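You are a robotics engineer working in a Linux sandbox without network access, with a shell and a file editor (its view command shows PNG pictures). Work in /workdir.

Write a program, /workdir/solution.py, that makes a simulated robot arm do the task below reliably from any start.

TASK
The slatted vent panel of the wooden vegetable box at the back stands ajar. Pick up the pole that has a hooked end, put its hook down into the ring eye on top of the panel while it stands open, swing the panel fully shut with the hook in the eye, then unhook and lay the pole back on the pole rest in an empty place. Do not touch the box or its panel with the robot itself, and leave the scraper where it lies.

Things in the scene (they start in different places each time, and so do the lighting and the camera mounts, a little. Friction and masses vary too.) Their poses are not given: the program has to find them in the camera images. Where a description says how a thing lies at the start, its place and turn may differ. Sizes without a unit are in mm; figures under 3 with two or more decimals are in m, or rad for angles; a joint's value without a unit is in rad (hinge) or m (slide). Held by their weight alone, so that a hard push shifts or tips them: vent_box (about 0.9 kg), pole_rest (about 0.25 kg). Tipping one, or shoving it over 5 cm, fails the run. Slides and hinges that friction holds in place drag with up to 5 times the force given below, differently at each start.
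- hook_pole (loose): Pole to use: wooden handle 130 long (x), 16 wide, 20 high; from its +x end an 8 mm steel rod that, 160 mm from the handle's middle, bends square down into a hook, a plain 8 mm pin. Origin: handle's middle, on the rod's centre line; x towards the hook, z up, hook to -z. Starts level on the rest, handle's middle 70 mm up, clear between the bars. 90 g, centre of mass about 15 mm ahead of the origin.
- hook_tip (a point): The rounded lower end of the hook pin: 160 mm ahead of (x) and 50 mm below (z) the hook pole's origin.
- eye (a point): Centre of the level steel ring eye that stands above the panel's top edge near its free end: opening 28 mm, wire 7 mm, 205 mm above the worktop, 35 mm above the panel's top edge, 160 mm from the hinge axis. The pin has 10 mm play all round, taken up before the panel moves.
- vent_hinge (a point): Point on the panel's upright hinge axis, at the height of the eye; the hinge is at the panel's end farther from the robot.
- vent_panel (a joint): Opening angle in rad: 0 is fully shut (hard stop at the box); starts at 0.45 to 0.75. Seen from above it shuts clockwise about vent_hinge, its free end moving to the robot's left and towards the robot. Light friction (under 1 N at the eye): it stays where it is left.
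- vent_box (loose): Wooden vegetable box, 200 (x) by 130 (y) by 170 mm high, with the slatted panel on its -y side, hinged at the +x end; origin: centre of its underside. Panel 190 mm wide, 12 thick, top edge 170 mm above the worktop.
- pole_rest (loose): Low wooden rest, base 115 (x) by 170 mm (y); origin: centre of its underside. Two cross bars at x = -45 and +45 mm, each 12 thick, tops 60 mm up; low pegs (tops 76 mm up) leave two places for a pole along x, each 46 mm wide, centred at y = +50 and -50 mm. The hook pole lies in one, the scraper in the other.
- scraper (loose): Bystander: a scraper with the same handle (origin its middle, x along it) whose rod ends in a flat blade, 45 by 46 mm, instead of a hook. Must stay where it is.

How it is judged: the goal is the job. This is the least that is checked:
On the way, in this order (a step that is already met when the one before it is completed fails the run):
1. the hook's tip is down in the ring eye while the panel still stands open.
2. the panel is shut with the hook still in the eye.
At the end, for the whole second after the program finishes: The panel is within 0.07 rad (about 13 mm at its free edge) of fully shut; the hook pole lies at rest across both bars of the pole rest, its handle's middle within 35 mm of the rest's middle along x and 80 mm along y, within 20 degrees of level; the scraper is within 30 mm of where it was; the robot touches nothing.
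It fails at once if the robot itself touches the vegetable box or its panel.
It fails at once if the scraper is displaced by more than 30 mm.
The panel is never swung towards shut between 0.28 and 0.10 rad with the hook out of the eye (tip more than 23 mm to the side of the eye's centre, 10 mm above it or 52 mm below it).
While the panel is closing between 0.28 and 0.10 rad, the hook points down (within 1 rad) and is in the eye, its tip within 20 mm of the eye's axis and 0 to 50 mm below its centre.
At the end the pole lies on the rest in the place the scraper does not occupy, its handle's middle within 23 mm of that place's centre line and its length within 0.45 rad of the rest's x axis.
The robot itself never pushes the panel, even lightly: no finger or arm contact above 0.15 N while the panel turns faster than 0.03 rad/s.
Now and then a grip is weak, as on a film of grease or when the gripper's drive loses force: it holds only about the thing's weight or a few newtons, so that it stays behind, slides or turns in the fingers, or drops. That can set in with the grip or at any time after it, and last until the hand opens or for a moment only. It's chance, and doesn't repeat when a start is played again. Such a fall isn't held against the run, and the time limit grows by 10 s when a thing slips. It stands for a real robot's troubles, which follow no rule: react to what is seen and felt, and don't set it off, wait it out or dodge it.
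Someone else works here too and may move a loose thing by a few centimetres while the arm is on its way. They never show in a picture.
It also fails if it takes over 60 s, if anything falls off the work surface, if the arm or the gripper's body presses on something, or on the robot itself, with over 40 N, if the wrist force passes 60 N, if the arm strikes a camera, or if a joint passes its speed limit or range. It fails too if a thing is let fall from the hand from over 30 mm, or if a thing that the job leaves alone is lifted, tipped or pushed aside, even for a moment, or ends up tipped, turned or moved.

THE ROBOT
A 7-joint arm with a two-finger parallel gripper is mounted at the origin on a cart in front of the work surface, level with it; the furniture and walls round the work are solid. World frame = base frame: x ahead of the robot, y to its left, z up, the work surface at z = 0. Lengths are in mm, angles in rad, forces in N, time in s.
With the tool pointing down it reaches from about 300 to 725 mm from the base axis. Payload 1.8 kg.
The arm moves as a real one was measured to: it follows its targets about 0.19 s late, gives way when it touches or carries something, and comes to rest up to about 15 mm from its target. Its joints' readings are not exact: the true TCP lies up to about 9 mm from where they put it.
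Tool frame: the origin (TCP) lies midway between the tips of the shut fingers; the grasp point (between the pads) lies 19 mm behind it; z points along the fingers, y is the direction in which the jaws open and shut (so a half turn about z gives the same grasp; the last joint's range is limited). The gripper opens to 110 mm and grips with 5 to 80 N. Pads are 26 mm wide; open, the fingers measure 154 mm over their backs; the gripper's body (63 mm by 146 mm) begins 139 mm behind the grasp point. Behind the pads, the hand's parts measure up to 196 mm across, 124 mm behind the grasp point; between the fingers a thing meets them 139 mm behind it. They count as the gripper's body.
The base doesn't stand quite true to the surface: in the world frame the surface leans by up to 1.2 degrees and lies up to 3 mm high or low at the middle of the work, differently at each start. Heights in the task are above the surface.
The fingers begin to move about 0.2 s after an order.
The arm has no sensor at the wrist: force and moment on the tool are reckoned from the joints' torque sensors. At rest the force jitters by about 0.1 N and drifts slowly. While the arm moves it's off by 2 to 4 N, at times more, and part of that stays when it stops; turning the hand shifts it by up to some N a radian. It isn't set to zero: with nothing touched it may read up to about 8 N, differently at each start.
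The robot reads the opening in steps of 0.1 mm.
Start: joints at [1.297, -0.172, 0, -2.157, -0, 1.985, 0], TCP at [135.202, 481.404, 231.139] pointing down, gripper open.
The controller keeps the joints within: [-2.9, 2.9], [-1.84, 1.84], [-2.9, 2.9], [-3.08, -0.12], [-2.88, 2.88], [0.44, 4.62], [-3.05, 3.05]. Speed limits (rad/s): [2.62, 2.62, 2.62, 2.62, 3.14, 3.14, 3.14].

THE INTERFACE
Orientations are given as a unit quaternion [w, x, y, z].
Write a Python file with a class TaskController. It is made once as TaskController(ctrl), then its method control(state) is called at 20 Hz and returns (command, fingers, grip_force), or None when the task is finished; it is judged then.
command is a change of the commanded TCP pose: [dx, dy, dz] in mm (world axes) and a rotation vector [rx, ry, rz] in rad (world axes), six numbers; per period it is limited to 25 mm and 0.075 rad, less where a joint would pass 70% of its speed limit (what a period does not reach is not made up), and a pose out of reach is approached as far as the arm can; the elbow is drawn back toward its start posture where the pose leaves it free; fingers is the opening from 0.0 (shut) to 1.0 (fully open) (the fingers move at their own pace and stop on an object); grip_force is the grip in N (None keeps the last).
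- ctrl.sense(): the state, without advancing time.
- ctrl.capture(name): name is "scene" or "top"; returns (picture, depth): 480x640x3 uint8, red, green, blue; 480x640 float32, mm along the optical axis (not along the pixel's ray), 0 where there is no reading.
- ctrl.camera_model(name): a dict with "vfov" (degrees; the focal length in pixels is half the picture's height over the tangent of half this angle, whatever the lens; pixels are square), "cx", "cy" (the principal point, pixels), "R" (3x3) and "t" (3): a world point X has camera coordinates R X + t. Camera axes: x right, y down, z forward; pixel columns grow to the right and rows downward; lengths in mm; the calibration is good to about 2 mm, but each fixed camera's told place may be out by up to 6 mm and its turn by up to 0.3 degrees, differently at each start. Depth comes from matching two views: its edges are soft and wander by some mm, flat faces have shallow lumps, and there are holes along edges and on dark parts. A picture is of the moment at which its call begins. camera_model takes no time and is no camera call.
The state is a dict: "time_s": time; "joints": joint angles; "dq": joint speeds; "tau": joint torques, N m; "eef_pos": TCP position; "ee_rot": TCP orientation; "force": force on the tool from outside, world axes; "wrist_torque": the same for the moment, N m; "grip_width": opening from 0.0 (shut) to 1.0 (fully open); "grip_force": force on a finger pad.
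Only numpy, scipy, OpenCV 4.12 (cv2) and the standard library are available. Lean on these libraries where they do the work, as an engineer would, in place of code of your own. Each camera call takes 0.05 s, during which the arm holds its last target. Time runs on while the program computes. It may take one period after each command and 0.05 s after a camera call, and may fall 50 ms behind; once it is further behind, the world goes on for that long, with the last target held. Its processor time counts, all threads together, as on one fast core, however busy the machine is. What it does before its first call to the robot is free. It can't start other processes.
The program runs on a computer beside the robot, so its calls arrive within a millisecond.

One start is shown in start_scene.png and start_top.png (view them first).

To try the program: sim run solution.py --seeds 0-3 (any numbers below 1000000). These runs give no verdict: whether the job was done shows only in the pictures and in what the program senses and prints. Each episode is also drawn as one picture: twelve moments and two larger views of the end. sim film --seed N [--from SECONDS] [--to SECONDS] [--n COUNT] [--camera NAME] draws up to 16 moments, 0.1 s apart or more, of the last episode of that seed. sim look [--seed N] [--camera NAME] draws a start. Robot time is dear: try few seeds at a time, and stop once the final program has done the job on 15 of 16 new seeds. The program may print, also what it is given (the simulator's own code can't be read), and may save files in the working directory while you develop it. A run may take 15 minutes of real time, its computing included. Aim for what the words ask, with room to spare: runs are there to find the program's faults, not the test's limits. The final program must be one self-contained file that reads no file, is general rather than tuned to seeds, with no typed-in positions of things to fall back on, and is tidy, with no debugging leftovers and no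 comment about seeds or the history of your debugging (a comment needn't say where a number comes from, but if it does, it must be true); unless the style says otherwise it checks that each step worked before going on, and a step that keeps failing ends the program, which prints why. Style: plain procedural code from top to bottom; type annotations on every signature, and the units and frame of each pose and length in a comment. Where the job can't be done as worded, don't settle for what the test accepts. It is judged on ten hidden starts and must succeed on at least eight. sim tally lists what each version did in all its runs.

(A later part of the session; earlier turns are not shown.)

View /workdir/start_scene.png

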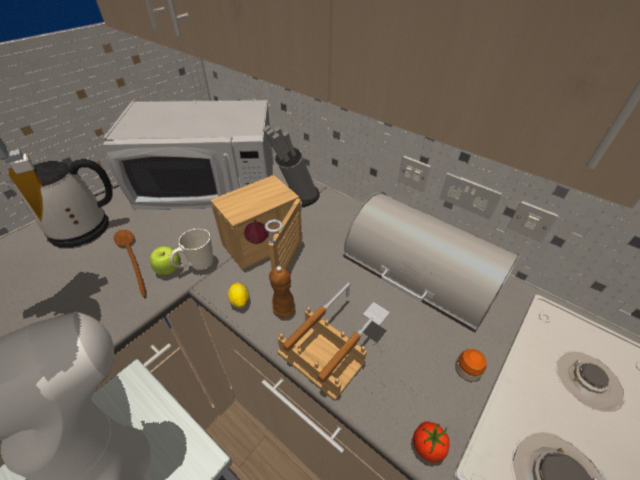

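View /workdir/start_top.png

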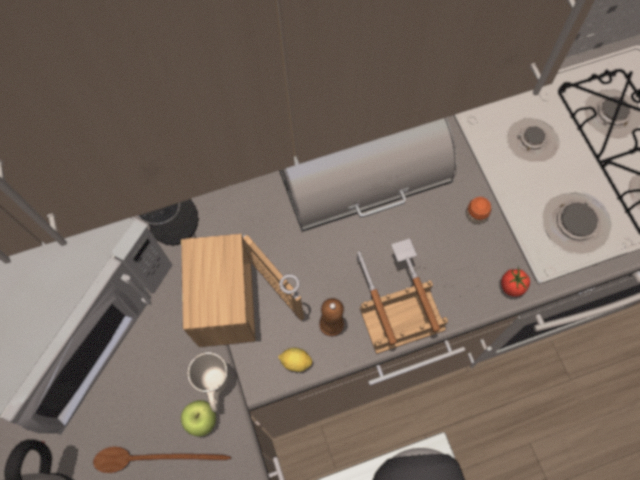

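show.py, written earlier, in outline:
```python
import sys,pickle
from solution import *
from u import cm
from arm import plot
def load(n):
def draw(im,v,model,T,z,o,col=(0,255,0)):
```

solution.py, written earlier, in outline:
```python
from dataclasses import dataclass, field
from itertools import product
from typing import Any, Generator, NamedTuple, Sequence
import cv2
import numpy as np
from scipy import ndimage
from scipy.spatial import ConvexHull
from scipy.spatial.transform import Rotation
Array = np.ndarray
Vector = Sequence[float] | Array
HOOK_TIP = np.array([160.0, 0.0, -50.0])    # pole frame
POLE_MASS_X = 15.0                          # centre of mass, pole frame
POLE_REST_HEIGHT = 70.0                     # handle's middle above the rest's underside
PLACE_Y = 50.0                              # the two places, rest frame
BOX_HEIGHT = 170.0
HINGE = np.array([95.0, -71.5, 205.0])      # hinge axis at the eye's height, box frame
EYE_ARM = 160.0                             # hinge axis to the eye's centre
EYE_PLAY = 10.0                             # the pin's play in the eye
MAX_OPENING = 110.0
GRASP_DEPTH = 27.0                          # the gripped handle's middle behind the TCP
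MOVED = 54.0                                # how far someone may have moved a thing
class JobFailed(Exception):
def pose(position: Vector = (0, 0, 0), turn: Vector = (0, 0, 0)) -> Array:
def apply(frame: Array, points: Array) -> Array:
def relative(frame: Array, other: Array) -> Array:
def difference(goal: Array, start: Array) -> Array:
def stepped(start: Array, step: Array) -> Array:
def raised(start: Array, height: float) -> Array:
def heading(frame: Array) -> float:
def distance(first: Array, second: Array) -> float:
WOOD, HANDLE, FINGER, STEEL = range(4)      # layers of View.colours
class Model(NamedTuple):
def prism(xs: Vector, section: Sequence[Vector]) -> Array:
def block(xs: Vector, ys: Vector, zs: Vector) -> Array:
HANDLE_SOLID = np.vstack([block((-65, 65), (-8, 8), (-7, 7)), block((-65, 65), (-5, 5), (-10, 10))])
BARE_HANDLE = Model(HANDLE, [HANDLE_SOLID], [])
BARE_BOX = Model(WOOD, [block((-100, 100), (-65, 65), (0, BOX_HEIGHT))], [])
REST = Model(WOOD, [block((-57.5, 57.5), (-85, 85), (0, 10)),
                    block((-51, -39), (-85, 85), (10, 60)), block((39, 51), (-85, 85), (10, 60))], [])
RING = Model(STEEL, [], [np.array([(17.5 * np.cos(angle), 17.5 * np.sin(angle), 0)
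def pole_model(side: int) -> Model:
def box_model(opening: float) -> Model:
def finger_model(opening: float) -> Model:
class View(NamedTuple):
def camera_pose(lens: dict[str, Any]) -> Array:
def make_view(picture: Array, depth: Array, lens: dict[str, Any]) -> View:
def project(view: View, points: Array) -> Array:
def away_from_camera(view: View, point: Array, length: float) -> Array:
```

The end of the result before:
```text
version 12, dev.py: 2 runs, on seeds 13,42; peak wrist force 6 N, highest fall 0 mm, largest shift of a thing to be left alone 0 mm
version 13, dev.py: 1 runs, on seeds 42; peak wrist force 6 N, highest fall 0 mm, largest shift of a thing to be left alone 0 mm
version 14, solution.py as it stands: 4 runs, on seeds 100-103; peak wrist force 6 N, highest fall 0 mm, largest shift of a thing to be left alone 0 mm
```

```bash
cd /workdir && sim run solution.py --seeds 104-109; sim tally | tail -1
```

```text
seed 104: ran (37.9 s, 4.95 s of it while the program computed)
  peaks (forces smoothed over 0.04 s; joint_speed as a share of its limit): {'wrist_N': 4.78, 'joint_speed': 0.26}
  printed:
    16.8 s: hooked in, panel at 0.74 rad
    18.2 s: the box comes along; bearing down on the eye
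    29.0 s: hook clear of the eye, panel at -0.01 rad, box shifted by 12 mm
    36.2 s: done: the pole lies on the rest, 2 mm from the middle of its place
seed 105: ran (31.49 s, 5.09 s of it while the program computed)
  peaks (forces smoothed over 0.04 s; joint_speed as a share of its limit): {'wrist_N': 5.85, 'joint_speed': 0.26}
  printed:
    15.9 s: hooked in, panel at 0.46 rad
    22.6 s: hook clear of the eye, panel at -0.01 rad, box shifted by 23 mm
    25.6 s: weak grip: 75 N, slipped 14 mm, turned 0.01 rad
    29.7 s: done: the pole lies on the rest, 2 mm from the middle of its place
seed 106: ran (32.3 s, 4.1 s of it while the program computed)
  peaks (forces smoothed over 0.04 s; joint_speed as a share of its limit): {'wrist_N': 2.56, 'joint_speed': 0.27}
  printed:
    15.6 s: hooked in, panel at 0.71 rad
    23.0 s: hook clear of the eye, panel at -0.00 rad, box shifted by 0 mm
    30.5 s: done: the pole lies on the rest, 9 mm from the middle of its place
seed 107: ran (30.68 s, 3.98 s of it while the program computed)
  peaks (forces smoothed over 0.04 s; joint_speed as a share of its limit): {'wrist_N': 2.54, 'joint_speed': 0.26}
  printed:
    15.1 s: hooked in, panel at 0.55 rad
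    21.9 s: hook clear of the eye, panel at -0.00 rad, box shifted by 2 mm
    28.9 s: done: the pole lies on the rest, 2 mm from the middle of its place
seed 108: ran (39.69 s, 5.14 s of it while the program computed)
  peaks (forces smoothed over 0.04 s; joint_speed as a share of its limit): {'wrist_N': 6.35, 'joint_speed': 0.29}
  printed:
    16.1 s: hooked in, panel at 0.74 rad
    19.3 s: the box comes along; bearing down on the eye
    30.6 s: hook clear of the eye, panel at 0.00 rad, box shifted by 8 mm
    37.9 s: done: the pole lies on the rest, 2 mm from the middle of its place
seed 109: ran (28.82 s, 4.08 s of it while the program computed)
  peaks (forces smoothed over 0.04 s; joint_speed as a share of its limit): {'wrist_N': 8.09, 'joint_speed': 0.33}
  printed:
    13.4 s: hooked in, panel at 0.74 rad
    20.2 s: hook clear of the eye, panel at -0.01 rad, box shifted by 1 mm
    27.0 s: done: the pole lies on the rest, 23 mm from the middle of its place
seed 104 drawn, picture: /workdir/pics/film_82_104.png
seed 105 drawn, picture: /workdir/pics/film_82_105.png
seed 106 drawn, picture: /workdir/pics/film_82_106.png
seed 107 drawn, picture: /workdir/pics/film_82_107.png
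seed 108 drawn, picture: /workdir/pics/film_82_108.png
seed 109 drawn, picture: /workdir/pics/film_82_109.png
6 run
version 14, solution.py as it stands: 10 runs, on seeds 100-109; peak wrist force 8 N, highest fall 0 mm, largest shift of a thing to be left alone 0 mm
```

```bash
cd /workdir && sim film --seed 109 --from 21.5 --to 28 --n 12; sim film --seed 105 --from 0 --to 24 --n 16 --camera top
```

View /workdir/pics/film_82_109.png

View /workdir/pics/film_82_105.png

```text
picture: /workdir/pics/part_6_109.png
picture: /workdir/pics/part_7_105.png
```

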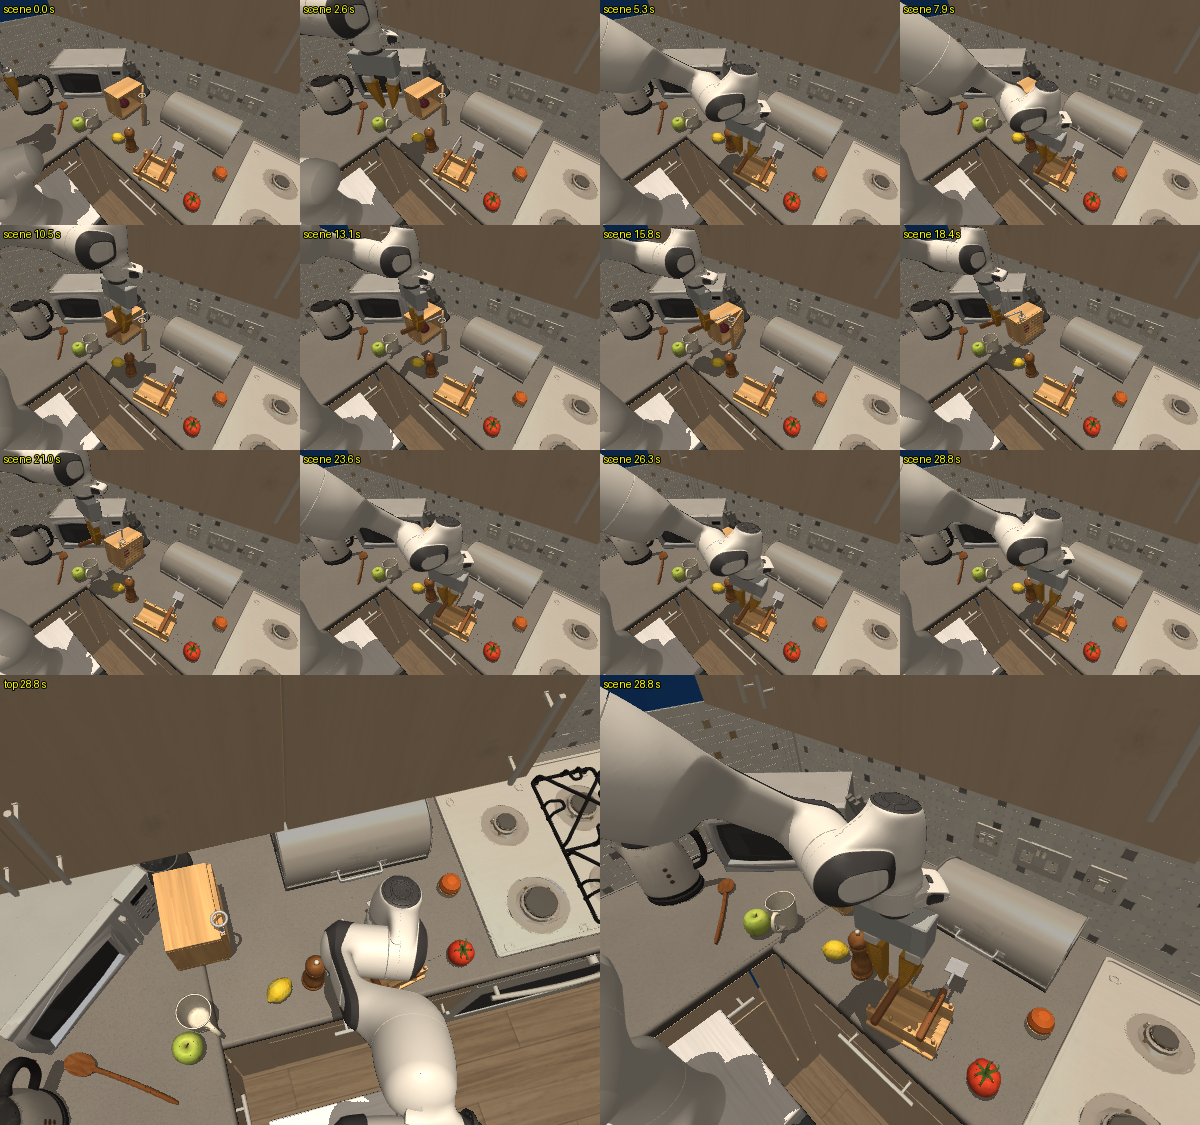

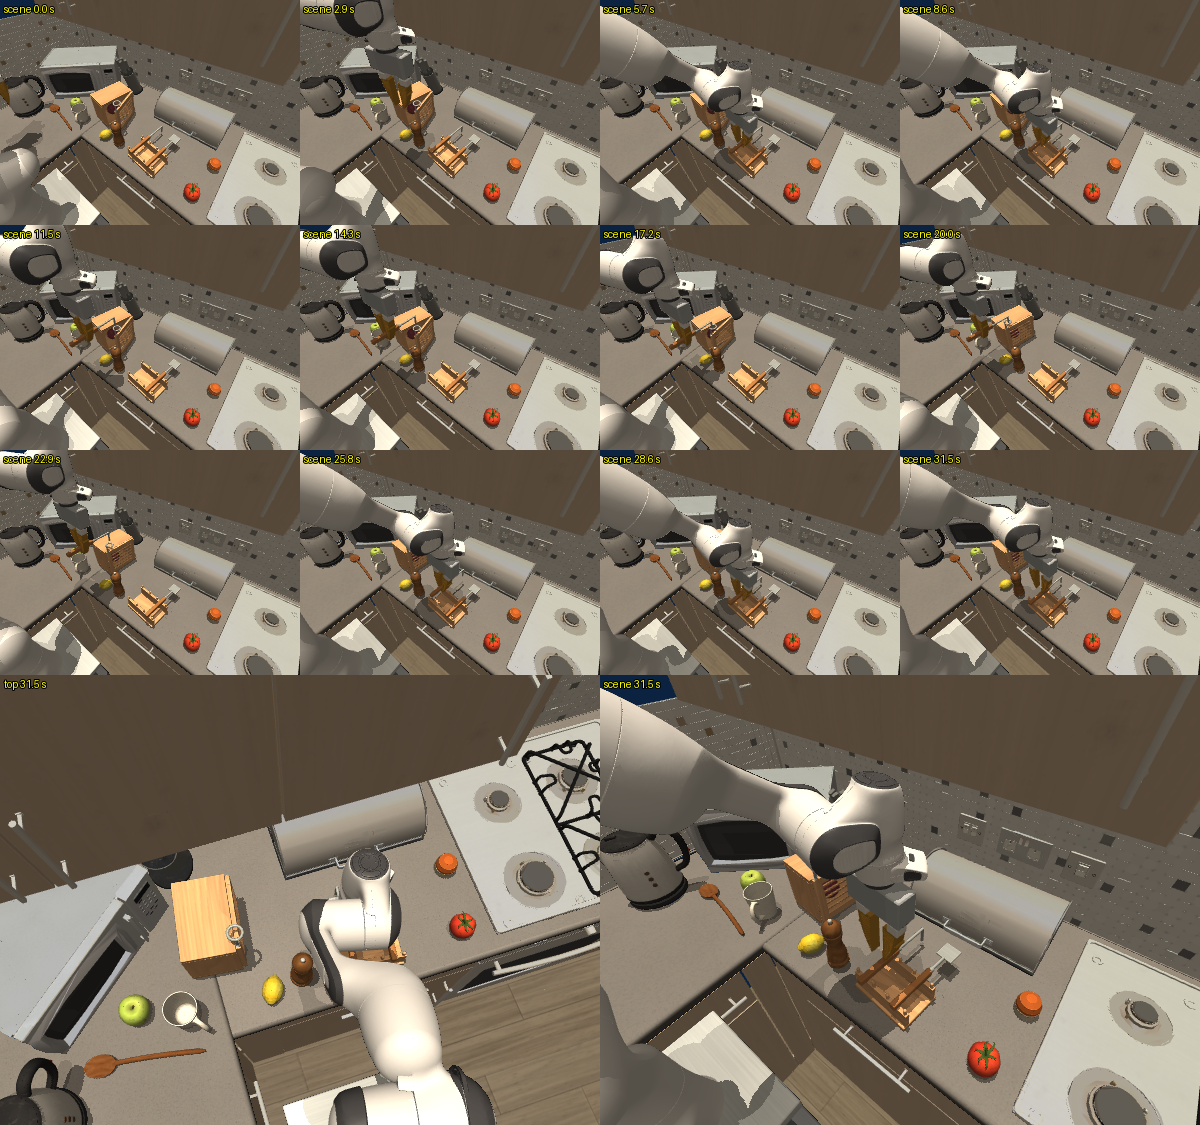

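```bash
cd /workdir && cat > log2.py <<'E'

_cg=check_grip
def check_grip(robot,view,side):
    r=_cg(robot,view,side);print('        %.1f'%robot.state['time_s'],'held',robot.held[:3,3].round(1),'off',robot.offset.round(1));return r
_tr=track_rest
def track_rest(view,things):
    _tr(view,things);print('        rest',things.rest[:3,3].round(1),'%.3f'%heading(things.rest))
_tp=track_pole
def track_pole(view,things):
    r=_tp(view,things);print('        pole',relative(things.rest,things.pole)[:3,3].round(1));return r
E
cat solution.py hook.py log.py log2.py > dev.py; sim run dev.py --seeds 105,106,109
```

```text
seed 105: ran (31.43 s, 4.78 s of it while the program computed)
  peaks (forces smoothed over 0.04 s; joint_speed as a share of its limit): {'wrist_N': 6.71, 'joint_speed': 0.26}
  printed:
    log 41475
            rest [ 449.6 -162.1    7.5] -0.113
            pole [ 4.9 50.3 69.4]
            rest [ 449.4 -162.     7.5] -0.110
            pole [ 6.6 49.7 69.3]
            8.7 held [-14.8  -0.2 -26.3] off [-3.6  3.7  4.8]
            11.9 held [-13.3  -1.4 -26.1] off [-6.   4.8  6. ]
         11.9 tip [ 1.4  5.5 24.9] open 0.454 [582.7 202.1] -0.192 F [ 3.7 -2.7 -0.4] None pitch -0.00
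            13.2 held [-12.   -1.8 -26.3] off [-5.3  3.9  6.1]
         13.2 tip [ 4.  -1.3 22.9] open 0.454 [582.6 202.1] -0.190 F [ 4.7 -1.6 -0.2] None pitch -0.01
            14.1 held [-10.   -2.  -25.3] off [-5.5  4.4  6.5]
         14.1 tip [ 2.2  0.3 20.8] open 0.453 [582.5 202.1] -0.191 F [ 4.3 -1.7  1.3] None pitch -0.01
            16.0 held [-10.8  -0.8 -25. ] off [-5.2  4.8  7. ]
         16.0 tip [ -1.7   1.3 -20.3] open 0.452 [582.3 201.7] -0.186 F [ 2.7 -2.5  1.6] None pitch 0.00
    16.0 s: hooked in, panel at 0.45 rad
            17.5 held [-20.4  -1.4 -24.9] off [-6.2  3.3  7. ]
         17.5 tip [ -8.2   7.4 -17.3] open 0.314 [582.7 201.8] -0.190 F [ 4.2 -3.2  0.4] None pitch -0.01
            18.8 held [-22.8  -1.6 -26. ] off [-7.7  3.2  5.8]
         18.8 tip [ -3.8  -0.2 -21.3] open 0.087 [583.2 202.7] -0.190 F [ 2.8 -3.2  1.2] None pitch -0.01
            20.6 held [-27.6  -1.1 -27.4] off [-7.9  2.9  5.4]
         20.6 tip [-11.5   1.1 -22.2] open -0.010 [590.6 207.9] -0.174 F [ 1.3 -4.9  0.1] None pitch 0.00
    22.7 s: weak grip: 75 N, slipped 16 mm, turned 0.01 rad
            22.7 held [-11.3  -2.  -25.6] off [-6.7  3.3  6.4]
         22.7 tip [ 6.6  2.  21.2] open -0.012 [601.7 212.9] -0.140 F [ 3.8 -0.4  0.2] None pitch -0.00
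    22.7 s: hook clear of the eye, panel at -0.01 rad, box shifted by 22 mm
            rest [ 449.5 -162.2    7.5] -0.112
            25.6 held [ -9.9  -1.5 -23.4] off [-4.5  2.8  7.4]
            rest [ 449.5 -162.2    7.5] -0.112
            pole [-1.5 49.3 69.6]
    29.7 s: done: the pole lies on the rest, 2 mm from the middle of its place
seed 106: ran (33.24 s, 4.29 s of it while the program computed)
  peaks (forces smoothed over 0.04 s; joint_speed as a share of its limit): {'wrist_N': 2.57, 'joint_speed': 0.27}
  printed:
    log 40941
            rest [ 414.9 -281.    -0.4] 0.017
            pole [ -0.4 -49.6  68.9]
            rest [ 414.8 -281.    -0.4] 0.018
            pole [ -0.3 -49.7  68.6]
            9.5 held [-15.8  -0.7 -23.5] off [-1.7  4.6  4.3]
            13.0 held [-18.7  -0.9 -23.2] off [-2.8  4.6  5.3]
         13.0 tip [ 0.2  4.8 23.8] open 0.711 [561.5 138. ] 0.023 F [ 3.3 -1.7  0.2] None pitch 0.01
            14.6 held [-19.3  -1.4 -23.1] off [-3.3  3.7  6. ]
         14.6 tip [ 0.5 -1.4 21.7] open 0.712 [561.4 137.8] 0.022 F [ 2.6 -3.1 -0.7] None pitch 0.01
            16.5 held [-17.9  -1.4 -20.5] off [-3.4  4.3  7.1]
         16.5 tip [  0.7  -0.2 -18.7] open 0.707 [561.3 137.7] 0.027 F [ 3.4 -4.   1.4] None pitch 0.00
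    16.5 s: hooked in, panel at 0.71 rad
            18.3 held [-20.2  -1.  -22.6] off [-3.5  3.9  6. ]
         18.3 tip [ -0.5  10.2 -16.4] open 0.558 [562.1 137.8] 0.012 F [ 3.6 -2.7  0.3] None pitch 0.00
            19.5 held [-19.4  -0.4 -21.5] off [-3.6  4.1  7.2]
         19.5 tip [  3.9   7.8 -22.9] open 0.359 [561.8 137.6] 0.014 F [ 3.7 -2.7 -0.7] None pitch 0.01
            20.7 held [-19.2  -1.2 -21.9] off [-4.7  2.9  6.4]
         20.7 tip [  1.7   8.6 -19.2] open 0.159 [561.6 137.5] 0.016 F [ 3.9 -3.8 -0.6] None pitch 0.00
            22.1 held [-18.7  -1.3 -22.1] off [-5.1  2.5  6.4]
         22.1 tip [  0.7   8.5 -20.4] open -0.007 [561.9 137.5] 0.020 F [ 1.  -2.9 -0.4] None pitch 0.00
            23.8 held [-18.8  -2.4 -21.2] off [-5.   2.3  7.2]
         23.8 tip [ 1.6  3.7 20.1] open -0.001 [561.8 138. ] 0.017 F [ 3.2 -3.   0.2] None pitch 0.01
    23.8 s: hook clear of the eye, panel at -0.00 rad, box shifted by 0 mm
            rest [ 414.9 -281.1   -0.4] 0.016
            27.1 held [-15.4  -1.4 -18.8] off [-2.3  3.9  7.6]
            rest [ 414.9 -281.1   -0.3] 0.016
            pole [ -8.4 -49.2  69.6]
    31.4 s: done: the pole lies on the rest, 8 mm from the middle of its place
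seed 109: ran (30.55 s, 4.4 s of it while the program computed)
  peaks (forces smoothed over 0.04 s; joint_speed as a share of its limit): {'wrist_N': 7.65, 'joint_speed': 0.33}
  printed:
    log 40681
            rest [ 424.5 -201.7    0.7] 0.195
            pole [ 3.4 51.6 69. ]
            rest [ 424.6 -201.7    0.7] 0.198
            pole [ 1.2 51.1 68.7]
            8.7 held [-17.2  -0.4 -25.3] off [-2.2 10.2 -1.5]
            11.3 held [-22.   -2.  -25.8] off [-3.   9.4 -0.7]
         11.3 tip [-2.   5.9 16.7] open 0.738 [657. 239.] -0.015 F [ 0.6  2.4 -2.2] None pitch 0.00
            12.5 held [-22.   -2.  -25.2] off [-4.   9.2 -0.1]
         12.5 tip [ 0.5  1.3 21.7] open 0.739 [656.  238.1] -0.016 F [ 0.3  2.2 -1.7] None pitch -0.00
            14.5 held [-20.9  -2.2 -25.8] off [-3.7  8.6 -0.7]
         14.5 tip [  0.8   0.  -20.9] open 0.735 [656.5 238.6] -0.011 F [-0.4  0.4 -1.8] None pitch 0.01
    14.5 s: hooked in, panel at 0.73 rad
            16.0 held [-21.4  -2.2 -25.8] off [-2.3  8.6 -1.3]
         16.0 tip [  1.2   9.5 -17.7] open 0.557 [657.5 239.5] -0.018 F [ 2.4  1.9 -4. ] None pitch 0.01
            17.2 held [-20.8  -0.1 -24.6] off [-2.6 10.1  0.5]
         17.2 tip [  3.    8.3 -19.6] open 0.364 [657.2 239.2] -0.023 F [ 1.6  1.6 -3.7] None pitch 0.01
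            18.4 held [-24.   -1.2 -26.3] off [-3.5  8.2 -0.6]
         18.4 tip [ -5.4   8.4 -16.7] open 0.182 [657.3 239.3] -0.018 F [ 0.3  1.6 -3.2] None pitch 0.00
            20.2 held [-21.2  -1.  -26.5] off [-4.   7.9 -0.3]
         20.2 tip [  5.4   7.  -22.9] open -0.009 [656.9 239. ] -0.021 F [-2.3  1.  -4.3] None pitch 0.02
            21.9 held [-21.5  -2.7 -26.1] off [-3.5  7.6  0. ]
         21.9 tip [ 2.4 -0.3 23.3] open -0.005 [658.  241.5] -0.040 F [ 0.3  2.7 -4.5] None pitch 0.01
    21.9 s: hook clear of the eye, panel at -0.01 rad, box shifted by 2 mm
            rest [ 424.6 -201.6    0.7] 0.195
            24.9 held [-18.4  -1.2 -23.4] off [-1.9  9.3  1. ]
            rest [ 424.5 -201.8    0.7] 0.196
            pole [-5.3 49.7 69.3]
    28.8 s: done: the pole lies on the rest, 5 mm from the middle of its place
seed 105 drawn, picture: /workdir/pics/film_85_105.png
seed 106 drawn, picture: /workdir/pics/film_85_106.png
seed 109 drawn, picture: /workdir/pics/film_85_109.png
3 run
```

```bash
cd /workdir && cat > t24.py <<'E'
from show import *
import solution
solution.report=lambda *a:0
def replay(n,times,verbose=True):
    log,S=load(n);T=read_tcp(S[0][0]);r=Robot(None,S[0][0],[T]*3,T,T);ims=[];H=[]
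    for i,(st,pic,v) in enumerate(S):
        if st['time_s']<2: continue
        r.state=st;solution.look=lambda robot:v;look_at_hand(r);gr=st['grip_force']>15 and st['grip_width']>.06
        if not gr: r.held=None;continue
        if r.held is None: r.held=pose((-15,0,-25),(np.pi,0,0))
        check_grip(r,v,0);H.append(r.held[0,3])
        if any(abs(st['time_s']-x)<.06 for x in times):
            P=hand(r)@r.held
            o=project(v,apply(P,np.array([45,0,-10.]))).astype(int)-[65,45];sl=np.s_[o[1]:o[1]+85,o[0]:o[0]+125];z=5
            im=cv2.resize(pic[sl][...,::-1],None,fx=z,fy=z,interpolation=2);draw(im,v,pole_model(0),P,z,o)
            ims.append(np.hstack([im]+[cv2.resize(cm(v.colours[...,k],-.6,.4)[sl],None,fx=z,fy=z,interpolation=0) for k in(1,3)]))
    print(n,np.array(H))
    return ims
if __name__=='__main__':
    ims=[]
    for a in sys.argv[1:]:
        n,p=a.split(':');ims+=replay(n,[float(x) for x in p.split(',') if x])
    if ims: cv2.imwrite('a.png',np.vstack(ims))
E
python t24.py 41475:16.0,17.5,18.8,20.6 && echo ok
```

```text
41475 [-15.5 -13.7 -12.1 -10.  -10.8 -20.4 -22.7 -27.6 -11.2  -9.8]
ok
```

View /workdir/a.png

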